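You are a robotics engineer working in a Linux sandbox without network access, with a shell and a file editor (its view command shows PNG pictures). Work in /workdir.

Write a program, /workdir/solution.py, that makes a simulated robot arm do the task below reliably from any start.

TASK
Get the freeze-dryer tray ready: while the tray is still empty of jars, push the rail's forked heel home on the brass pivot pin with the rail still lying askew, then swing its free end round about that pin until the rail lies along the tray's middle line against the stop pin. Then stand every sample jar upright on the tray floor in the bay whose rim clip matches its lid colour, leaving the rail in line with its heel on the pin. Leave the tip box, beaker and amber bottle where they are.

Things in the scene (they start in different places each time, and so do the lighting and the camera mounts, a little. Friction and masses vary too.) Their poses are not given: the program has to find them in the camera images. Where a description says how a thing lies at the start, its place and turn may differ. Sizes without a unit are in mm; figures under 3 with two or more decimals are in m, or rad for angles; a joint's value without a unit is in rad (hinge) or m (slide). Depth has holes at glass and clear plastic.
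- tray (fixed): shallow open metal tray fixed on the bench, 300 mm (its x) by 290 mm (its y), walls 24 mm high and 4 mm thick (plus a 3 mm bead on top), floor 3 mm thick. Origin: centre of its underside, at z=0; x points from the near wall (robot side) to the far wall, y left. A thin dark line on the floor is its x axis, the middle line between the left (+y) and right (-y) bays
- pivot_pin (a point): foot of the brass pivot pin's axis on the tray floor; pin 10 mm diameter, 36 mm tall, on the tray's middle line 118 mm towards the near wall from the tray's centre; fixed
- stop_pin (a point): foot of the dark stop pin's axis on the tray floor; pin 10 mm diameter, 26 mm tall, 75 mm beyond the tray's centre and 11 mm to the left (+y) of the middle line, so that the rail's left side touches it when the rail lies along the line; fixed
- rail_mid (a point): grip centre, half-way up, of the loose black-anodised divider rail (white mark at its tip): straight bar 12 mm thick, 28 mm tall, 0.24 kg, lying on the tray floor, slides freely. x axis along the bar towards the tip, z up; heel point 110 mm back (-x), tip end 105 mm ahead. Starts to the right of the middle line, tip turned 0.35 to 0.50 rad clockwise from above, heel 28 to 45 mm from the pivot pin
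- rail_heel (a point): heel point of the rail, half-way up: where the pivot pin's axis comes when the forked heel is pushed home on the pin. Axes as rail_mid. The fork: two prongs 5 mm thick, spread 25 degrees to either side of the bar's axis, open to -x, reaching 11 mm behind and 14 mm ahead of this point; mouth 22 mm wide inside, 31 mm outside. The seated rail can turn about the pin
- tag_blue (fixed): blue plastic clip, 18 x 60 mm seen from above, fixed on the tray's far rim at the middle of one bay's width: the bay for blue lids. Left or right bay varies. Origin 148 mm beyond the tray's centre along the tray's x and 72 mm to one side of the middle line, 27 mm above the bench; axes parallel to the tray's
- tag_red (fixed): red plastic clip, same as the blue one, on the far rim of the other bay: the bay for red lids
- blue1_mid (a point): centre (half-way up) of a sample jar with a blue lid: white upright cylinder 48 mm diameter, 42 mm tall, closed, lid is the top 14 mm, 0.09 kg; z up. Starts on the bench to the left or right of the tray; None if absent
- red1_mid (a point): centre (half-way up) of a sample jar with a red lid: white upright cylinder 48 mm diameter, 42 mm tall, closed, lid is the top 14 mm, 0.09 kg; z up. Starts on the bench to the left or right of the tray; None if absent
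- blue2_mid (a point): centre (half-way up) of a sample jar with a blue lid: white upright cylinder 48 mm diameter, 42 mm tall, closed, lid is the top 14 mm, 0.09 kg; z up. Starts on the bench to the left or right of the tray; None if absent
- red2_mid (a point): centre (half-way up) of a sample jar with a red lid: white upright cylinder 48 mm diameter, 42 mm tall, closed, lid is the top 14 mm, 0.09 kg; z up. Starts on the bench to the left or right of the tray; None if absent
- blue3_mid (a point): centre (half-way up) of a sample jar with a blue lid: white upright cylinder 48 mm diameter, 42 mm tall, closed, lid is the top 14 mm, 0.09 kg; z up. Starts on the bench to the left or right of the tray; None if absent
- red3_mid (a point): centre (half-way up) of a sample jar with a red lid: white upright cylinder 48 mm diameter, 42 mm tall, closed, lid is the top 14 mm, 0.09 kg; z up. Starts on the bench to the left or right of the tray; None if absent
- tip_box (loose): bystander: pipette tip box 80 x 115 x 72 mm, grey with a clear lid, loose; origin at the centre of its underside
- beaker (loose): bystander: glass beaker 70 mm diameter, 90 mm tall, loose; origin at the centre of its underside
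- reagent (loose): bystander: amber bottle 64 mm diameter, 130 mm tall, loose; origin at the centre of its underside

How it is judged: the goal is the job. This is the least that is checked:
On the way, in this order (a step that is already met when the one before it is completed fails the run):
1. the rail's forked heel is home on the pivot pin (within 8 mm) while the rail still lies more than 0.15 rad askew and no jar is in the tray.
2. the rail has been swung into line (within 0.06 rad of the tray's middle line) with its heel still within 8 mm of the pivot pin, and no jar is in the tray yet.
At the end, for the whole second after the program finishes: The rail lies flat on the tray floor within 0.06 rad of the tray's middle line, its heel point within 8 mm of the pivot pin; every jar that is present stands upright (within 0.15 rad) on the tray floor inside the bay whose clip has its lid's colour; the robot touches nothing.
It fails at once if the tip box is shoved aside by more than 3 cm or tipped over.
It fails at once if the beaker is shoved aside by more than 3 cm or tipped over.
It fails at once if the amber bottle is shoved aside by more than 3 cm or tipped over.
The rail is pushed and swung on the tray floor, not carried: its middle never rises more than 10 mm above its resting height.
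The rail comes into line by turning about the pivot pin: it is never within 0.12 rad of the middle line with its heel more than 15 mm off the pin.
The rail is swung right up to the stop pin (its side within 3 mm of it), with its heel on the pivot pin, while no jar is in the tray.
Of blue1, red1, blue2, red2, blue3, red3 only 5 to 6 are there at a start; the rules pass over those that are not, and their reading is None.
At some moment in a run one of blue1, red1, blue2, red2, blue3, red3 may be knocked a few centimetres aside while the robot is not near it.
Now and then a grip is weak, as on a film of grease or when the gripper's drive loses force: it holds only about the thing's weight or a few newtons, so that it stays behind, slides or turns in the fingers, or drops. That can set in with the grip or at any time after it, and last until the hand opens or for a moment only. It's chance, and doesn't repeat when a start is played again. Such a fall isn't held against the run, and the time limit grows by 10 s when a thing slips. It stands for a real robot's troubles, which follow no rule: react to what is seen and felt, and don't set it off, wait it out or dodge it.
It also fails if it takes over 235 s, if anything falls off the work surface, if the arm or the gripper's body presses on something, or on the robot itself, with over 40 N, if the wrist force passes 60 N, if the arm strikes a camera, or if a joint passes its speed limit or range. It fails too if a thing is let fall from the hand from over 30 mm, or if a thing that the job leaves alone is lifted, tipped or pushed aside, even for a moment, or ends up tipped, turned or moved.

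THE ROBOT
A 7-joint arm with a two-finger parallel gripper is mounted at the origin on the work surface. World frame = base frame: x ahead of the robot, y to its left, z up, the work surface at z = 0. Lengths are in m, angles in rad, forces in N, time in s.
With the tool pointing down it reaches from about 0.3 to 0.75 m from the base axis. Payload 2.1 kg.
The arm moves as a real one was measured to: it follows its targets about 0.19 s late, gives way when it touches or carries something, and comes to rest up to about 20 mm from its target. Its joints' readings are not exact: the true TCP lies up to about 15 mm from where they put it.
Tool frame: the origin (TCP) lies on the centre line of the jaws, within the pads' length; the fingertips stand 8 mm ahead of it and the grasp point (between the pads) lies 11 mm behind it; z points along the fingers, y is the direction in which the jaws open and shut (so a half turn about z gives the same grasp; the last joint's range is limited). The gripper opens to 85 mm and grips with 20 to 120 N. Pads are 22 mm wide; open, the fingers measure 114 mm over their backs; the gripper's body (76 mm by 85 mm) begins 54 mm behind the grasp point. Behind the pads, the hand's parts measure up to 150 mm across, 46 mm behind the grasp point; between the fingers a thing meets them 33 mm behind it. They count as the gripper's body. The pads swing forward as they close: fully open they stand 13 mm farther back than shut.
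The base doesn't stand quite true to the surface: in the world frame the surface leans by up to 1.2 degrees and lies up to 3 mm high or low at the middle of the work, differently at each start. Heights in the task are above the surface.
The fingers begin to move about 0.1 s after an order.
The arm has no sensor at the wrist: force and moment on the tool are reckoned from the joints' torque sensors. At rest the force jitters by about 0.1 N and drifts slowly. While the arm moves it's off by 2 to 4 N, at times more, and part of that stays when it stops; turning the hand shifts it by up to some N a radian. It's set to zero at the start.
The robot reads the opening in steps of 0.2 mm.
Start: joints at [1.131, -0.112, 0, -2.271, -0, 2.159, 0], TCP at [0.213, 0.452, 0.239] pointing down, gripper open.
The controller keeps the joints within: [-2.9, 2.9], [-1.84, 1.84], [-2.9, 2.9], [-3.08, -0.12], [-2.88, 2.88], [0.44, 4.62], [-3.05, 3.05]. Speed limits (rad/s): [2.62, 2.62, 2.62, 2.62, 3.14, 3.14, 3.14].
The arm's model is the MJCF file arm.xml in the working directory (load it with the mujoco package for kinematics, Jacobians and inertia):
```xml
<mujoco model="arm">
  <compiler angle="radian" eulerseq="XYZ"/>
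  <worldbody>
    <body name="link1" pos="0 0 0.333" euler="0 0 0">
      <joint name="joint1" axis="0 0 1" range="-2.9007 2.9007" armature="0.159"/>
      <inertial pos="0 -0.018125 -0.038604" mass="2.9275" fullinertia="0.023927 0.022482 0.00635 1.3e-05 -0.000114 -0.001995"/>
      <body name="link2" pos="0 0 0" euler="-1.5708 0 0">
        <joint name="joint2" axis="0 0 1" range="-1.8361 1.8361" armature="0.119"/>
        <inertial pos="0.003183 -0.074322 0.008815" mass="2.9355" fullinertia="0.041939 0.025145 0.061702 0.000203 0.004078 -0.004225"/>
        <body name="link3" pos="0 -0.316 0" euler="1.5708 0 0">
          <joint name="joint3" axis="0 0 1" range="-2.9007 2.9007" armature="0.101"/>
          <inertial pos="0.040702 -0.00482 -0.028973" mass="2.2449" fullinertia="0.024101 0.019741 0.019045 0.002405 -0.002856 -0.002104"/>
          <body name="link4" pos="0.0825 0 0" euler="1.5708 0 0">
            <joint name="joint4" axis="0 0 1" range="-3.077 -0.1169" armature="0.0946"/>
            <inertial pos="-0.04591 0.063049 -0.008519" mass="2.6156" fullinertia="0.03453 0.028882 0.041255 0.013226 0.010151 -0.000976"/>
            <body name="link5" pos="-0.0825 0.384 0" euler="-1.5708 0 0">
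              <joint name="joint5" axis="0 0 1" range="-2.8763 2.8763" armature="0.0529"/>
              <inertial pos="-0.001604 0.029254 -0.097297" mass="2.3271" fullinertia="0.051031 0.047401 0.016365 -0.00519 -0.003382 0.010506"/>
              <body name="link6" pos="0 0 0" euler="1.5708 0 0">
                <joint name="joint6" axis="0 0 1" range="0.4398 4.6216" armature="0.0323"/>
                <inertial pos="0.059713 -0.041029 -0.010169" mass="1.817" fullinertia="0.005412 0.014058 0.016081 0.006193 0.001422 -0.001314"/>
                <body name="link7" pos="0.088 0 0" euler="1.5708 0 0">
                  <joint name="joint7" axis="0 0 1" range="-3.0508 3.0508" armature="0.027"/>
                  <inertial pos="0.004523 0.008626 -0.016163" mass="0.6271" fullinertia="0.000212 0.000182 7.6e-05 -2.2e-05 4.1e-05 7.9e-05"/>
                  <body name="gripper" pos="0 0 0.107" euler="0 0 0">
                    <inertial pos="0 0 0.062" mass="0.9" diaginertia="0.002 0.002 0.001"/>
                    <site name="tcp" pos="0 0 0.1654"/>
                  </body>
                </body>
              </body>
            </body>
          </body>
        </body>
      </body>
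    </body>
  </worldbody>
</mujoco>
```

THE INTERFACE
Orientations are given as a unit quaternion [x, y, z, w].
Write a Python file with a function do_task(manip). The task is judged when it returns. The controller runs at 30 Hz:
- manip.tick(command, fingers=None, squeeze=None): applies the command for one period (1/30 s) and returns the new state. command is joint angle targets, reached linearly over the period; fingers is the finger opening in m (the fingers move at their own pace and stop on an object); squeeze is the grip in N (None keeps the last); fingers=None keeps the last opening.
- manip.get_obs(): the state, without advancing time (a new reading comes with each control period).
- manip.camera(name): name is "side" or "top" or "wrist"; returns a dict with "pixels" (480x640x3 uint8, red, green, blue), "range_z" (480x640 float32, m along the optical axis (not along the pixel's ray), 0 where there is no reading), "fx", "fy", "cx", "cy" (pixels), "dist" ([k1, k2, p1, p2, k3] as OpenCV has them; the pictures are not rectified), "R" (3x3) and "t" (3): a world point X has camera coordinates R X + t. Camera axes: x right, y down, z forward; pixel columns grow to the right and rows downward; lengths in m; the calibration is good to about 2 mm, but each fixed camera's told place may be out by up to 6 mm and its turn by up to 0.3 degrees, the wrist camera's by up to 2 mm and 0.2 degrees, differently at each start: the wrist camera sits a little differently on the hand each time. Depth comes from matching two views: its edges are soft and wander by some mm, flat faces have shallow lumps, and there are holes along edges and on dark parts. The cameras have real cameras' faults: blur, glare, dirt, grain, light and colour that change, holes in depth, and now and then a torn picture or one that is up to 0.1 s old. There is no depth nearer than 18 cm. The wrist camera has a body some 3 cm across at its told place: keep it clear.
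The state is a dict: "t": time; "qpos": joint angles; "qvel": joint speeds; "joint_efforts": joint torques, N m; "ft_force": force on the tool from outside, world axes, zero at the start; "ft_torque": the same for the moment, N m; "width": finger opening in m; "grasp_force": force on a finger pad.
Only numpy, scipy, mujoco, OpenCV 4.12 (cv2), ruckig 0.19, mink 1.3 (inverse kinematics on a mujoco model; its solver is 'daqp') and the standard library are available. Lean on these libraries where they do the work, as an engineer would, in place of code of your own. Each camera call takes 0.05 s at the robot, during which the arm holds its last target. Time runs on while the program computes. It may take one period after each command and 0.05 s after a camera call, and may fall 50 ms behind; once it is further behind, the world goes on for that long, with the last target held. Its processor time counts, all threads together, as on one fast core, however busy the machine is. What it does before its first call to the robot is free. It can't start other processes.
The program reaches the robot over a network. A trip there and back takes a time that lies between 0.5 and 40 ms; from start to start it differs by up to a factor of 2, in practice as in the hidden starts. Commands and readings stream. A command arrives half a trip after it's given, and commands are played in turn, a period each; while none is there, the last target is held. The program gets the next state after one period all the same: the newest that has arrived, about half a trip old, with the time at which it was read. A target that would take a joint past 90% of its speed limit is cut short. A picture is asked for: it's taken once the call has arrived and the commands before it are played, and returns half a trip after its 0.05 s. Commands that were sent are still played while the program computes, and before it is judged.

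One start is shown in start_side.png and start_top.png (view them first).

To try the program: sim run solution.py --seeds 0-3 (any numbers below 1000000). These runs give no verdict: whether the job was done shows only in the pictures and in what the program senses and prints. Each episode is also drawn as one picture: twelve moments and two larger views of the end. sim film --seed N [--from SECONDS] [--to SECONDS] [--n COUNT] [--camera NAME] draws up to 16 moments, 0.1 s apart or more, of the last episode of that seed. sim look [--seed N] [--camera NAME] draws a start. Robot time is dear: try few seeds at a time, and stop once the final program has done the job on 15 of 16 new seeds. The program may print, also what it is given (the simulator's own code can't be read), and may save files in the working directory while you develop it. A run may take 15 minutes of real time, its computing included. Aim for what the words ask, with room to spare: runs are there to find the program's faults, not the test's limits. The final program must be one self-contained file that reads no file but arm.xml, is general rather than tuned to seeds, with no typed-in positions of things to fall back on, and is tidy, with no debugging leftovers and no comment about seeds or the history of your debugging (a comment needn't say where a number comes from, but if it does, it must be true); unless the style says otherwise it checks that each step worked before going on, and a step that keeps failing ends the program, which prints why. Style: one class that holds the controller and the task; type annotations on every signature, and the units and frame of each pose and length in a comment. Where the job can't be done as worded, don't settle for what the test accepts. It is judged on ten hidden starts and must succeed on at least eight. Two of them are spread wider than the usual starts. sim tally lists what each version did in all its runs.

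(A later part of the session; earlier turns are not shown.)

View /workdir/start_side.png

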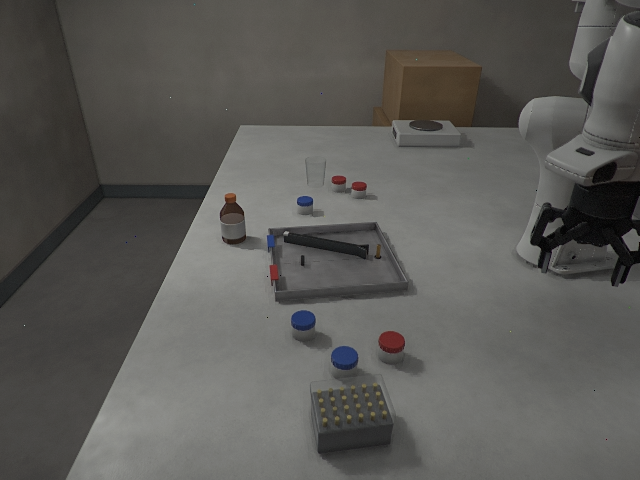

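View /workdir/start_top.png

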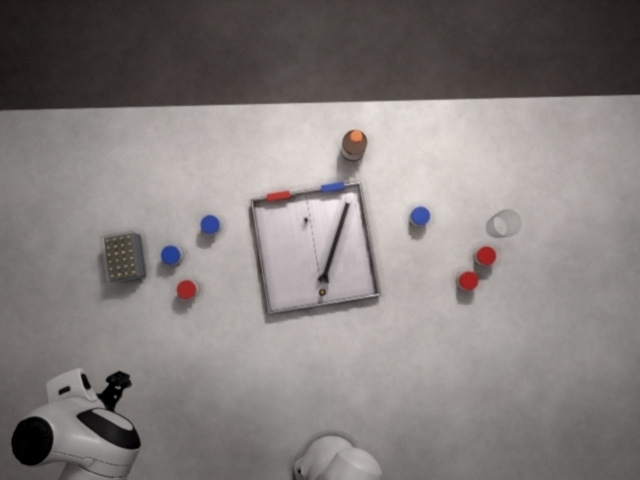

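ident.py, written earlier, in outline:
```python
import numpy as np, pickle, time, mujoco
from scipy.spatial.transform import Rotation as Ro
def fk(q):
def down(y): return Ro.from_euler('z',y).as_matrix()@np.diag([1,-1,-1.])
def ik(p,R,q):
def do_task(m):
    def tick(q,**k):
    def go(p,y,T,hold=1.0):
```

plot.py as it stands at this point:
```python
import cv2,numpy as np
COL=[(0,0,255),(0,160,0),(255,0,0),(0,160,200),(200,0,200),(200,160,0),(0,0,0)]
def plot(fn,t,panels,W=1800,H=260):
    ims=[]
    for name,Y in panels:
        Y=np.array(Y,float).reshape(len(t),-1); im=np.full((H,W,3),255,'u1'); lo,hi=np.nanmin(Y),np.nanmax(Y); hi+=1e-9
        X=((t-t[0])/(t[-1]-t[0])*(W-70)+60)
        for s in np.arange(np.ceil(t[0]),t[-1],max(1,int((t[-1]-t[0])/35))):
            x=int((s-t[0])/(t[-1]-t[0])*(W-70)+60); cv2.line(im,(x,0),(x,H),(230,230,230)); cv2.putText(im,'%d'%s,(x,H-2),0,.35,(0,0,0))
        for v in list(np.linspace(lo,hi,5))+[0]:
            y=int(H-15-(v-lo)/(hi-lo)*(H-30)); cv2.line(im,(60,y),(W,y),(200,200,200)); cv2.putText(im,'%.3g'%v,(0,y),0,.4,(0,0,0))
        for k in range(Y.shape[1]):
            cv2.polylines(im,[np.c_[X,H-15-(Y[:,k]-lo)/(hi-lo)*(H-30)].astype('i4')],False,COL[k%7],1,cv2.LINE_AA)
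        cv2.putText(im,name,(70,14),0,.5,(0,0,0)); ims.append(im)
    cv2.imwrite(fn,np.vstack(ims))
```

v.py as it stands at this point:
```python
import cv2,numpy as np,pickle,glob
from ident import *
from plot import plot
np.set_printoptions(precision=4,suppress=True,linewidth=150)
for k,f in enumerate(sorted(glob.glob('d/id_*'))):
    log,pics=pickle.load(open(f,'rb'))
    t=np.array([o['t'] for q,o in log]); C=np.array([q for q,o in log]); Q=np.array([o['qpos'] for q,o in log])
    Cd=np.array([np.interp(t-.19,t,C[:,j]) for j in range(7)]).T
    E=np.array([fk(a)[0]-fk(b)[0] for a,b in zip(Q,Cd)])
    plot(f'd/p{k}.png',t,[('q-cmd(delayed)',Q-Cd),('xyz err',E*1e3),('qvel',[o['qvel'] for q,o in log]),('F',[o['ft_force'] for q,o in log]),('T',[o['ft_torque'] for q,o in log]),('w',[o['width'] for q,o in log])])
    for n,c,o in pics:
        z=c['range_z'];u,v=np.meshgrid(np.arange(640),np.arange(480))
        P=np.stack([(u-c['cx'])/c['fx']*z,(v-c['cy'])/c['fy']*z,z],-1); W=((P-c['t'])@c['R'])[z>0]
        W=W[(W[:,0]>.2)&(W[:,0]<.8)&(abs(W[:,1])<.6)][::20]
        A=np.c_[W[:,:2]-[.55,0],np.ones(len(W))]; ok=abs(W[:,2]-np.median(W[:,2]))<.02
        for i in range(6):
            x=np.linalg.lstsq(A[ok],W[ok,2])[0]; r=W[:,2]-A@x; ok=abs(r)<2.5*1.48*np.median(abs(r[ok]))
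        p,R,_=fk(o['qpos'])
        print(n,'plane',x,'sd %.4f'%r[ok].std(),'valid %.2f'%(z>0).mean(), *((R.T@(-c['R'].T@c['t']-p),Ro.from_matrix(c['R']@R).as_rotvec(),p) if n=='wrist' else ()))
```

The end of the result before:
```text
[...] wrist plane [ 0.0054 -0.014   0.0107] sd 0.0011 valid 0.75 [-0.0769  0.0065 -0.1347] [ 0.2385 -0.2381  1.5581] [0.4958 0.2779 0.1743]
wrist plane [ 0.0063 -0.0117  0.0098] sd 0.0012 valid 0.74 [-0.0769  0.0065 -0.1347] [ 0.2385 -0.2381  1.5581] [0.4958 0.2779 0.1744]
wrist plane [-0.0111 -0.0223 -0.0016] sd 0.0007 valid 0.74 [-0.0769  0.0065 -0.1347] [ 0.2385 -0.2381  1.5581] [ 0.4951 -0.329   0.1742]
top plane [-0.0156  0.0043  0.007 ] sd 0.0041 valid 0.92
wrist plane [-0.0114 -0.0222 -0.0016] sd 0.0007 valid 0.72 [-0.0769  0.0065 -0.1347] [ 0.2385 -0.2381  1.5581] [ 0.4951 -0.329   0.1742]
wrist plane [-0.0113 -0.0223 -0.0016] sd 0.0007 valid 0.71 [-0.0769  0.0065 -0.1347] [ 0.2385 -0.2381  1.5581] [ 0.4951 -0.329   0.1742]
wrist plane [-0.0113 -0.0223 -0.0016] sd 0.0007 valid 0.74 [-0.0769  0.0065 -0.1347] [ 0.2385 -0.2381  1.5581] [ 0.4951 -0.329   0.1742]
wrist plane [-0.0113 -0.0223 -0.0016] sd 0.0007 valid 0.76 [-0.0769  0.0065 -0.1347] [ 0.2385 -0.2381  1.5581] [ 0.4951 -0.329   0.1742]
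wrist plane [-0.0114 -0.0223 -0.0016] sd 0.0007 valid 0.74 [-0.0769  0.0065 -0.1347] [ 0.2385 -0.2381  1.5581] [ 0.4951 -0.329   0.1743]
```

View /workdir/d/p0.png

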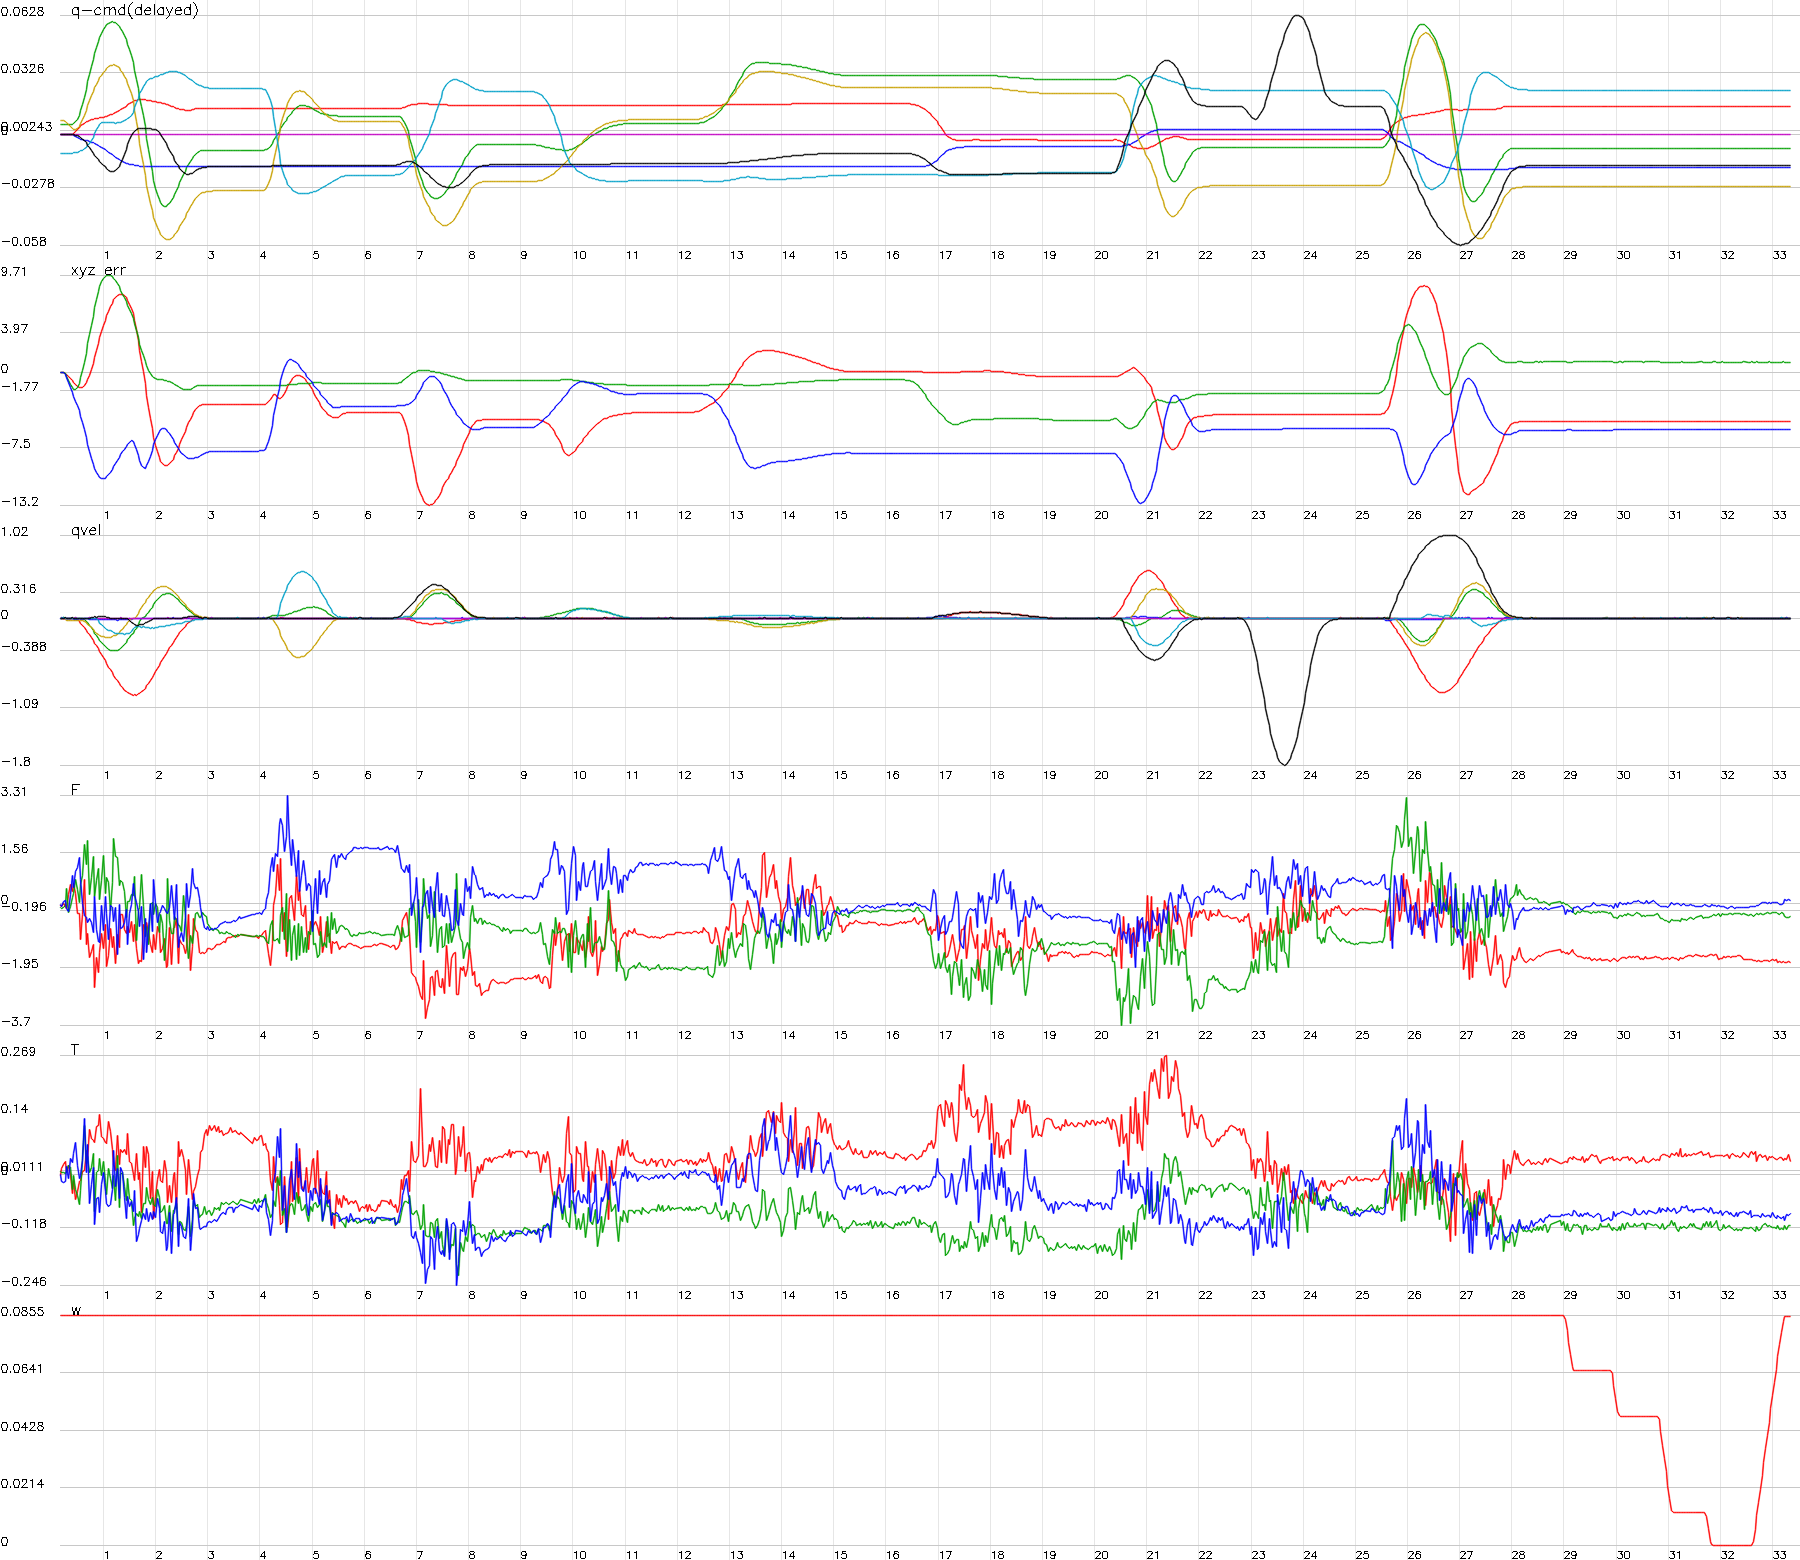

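```bash
cd /workdir; cat > v2.py <<'E'
import cv2,numpy as np,pickle,glob
from ident import *
from plot import plot
np.set_printoptions(precision=4,suppress=True,linewidth=150)
log,pics=pickle.load(open(sorted(glob.glob('d/id_*'))[0],'rb'))
t=np.array([o['t'] for q,o in log]); C=np.array([q for q,o in log]); Q=np.array([o['qpos'] for q,o in log]);V=np.array([o['qvel'] for q,o in log])
print(np.diff(t)[:20])
Kq=np.diag([40,30,50,25,35,25,10.]);Kd=np.diag([4,6,5,5,3,2,1.])
pan=[]
for kx in (400,750):
  T=[]
  Cd=np.array([np.interp(t-.05,t,C[:,j]) for j in range(7)]).T
  for c,q,v in zip(Cd,Q,V):
    p,R,J=fk(q); r=-R[:,2]*.1654; J=J.copy(); J[:3]+=np.cross(J[3:].T,r).T
    T.append((Kq+J.T@np.diag([kx]*3+[15]*3)@J)@(c-q)-(Kd+J.T@np.diag([37]*3+[2]*3)@J)@v)
  pan.append((str(kx),T))
plot('d/p0.png',t,pan+[('v',np.tanh(V/.05))],H=420)
E
python v2.py
```

View /workdir/d/p0.png

```text
[0.0333 0.0333 0.0334 0.0333 0.0333 0.0334 0.0333 0.0333 0.0334 0.0333 0.0333 0.0334 0.0333 0.0333 0.0334 0.0333 0.0333 0.0334 0.0333 0.0333]
```

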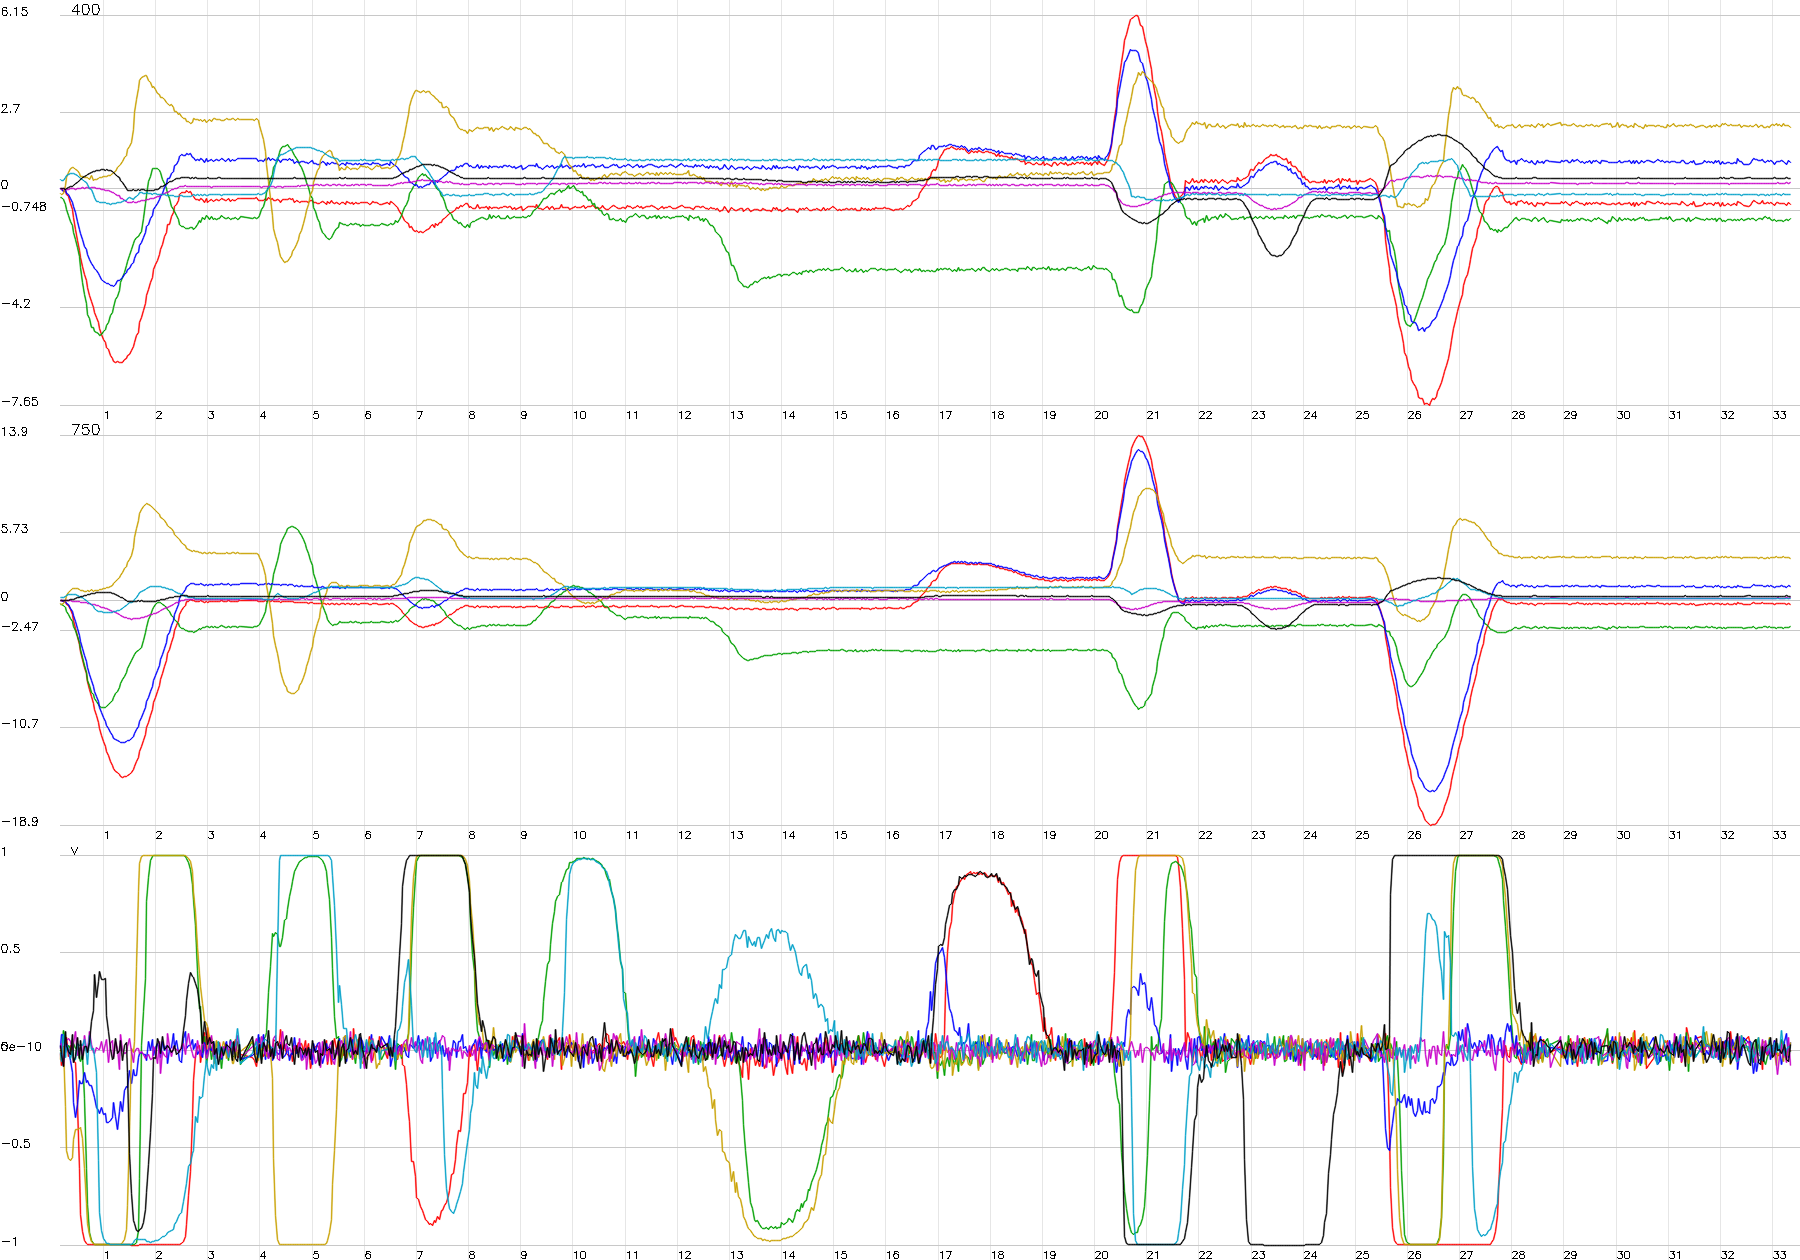

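```bash
cd /workdir; mkdir -p d/top; time (for s in $(seq 10 57); do f=$(sim look --seed $s --camera top | awk '{print $2}'); mv $f d/top/$s.png; done); 
cat > v.py <<'E'
import cv2,numpy as np
ims=[cv2.imread(f'd/top/{i}.png')[110:350,80:560] for i in range(10,58)]
for k in (0,1):
  cv2.imwrite(f'd/a{k}.png',np.vstack([np.hstack(ims[i:i+4]) for i in range(24*k,24*k+24,4)]))
E
python v.py
```

View /workdir/d/a0.png

View /workdir/d/a1.png

```text

real	1m44.983s
user	0m1.538s
sys	0m0.403s
```

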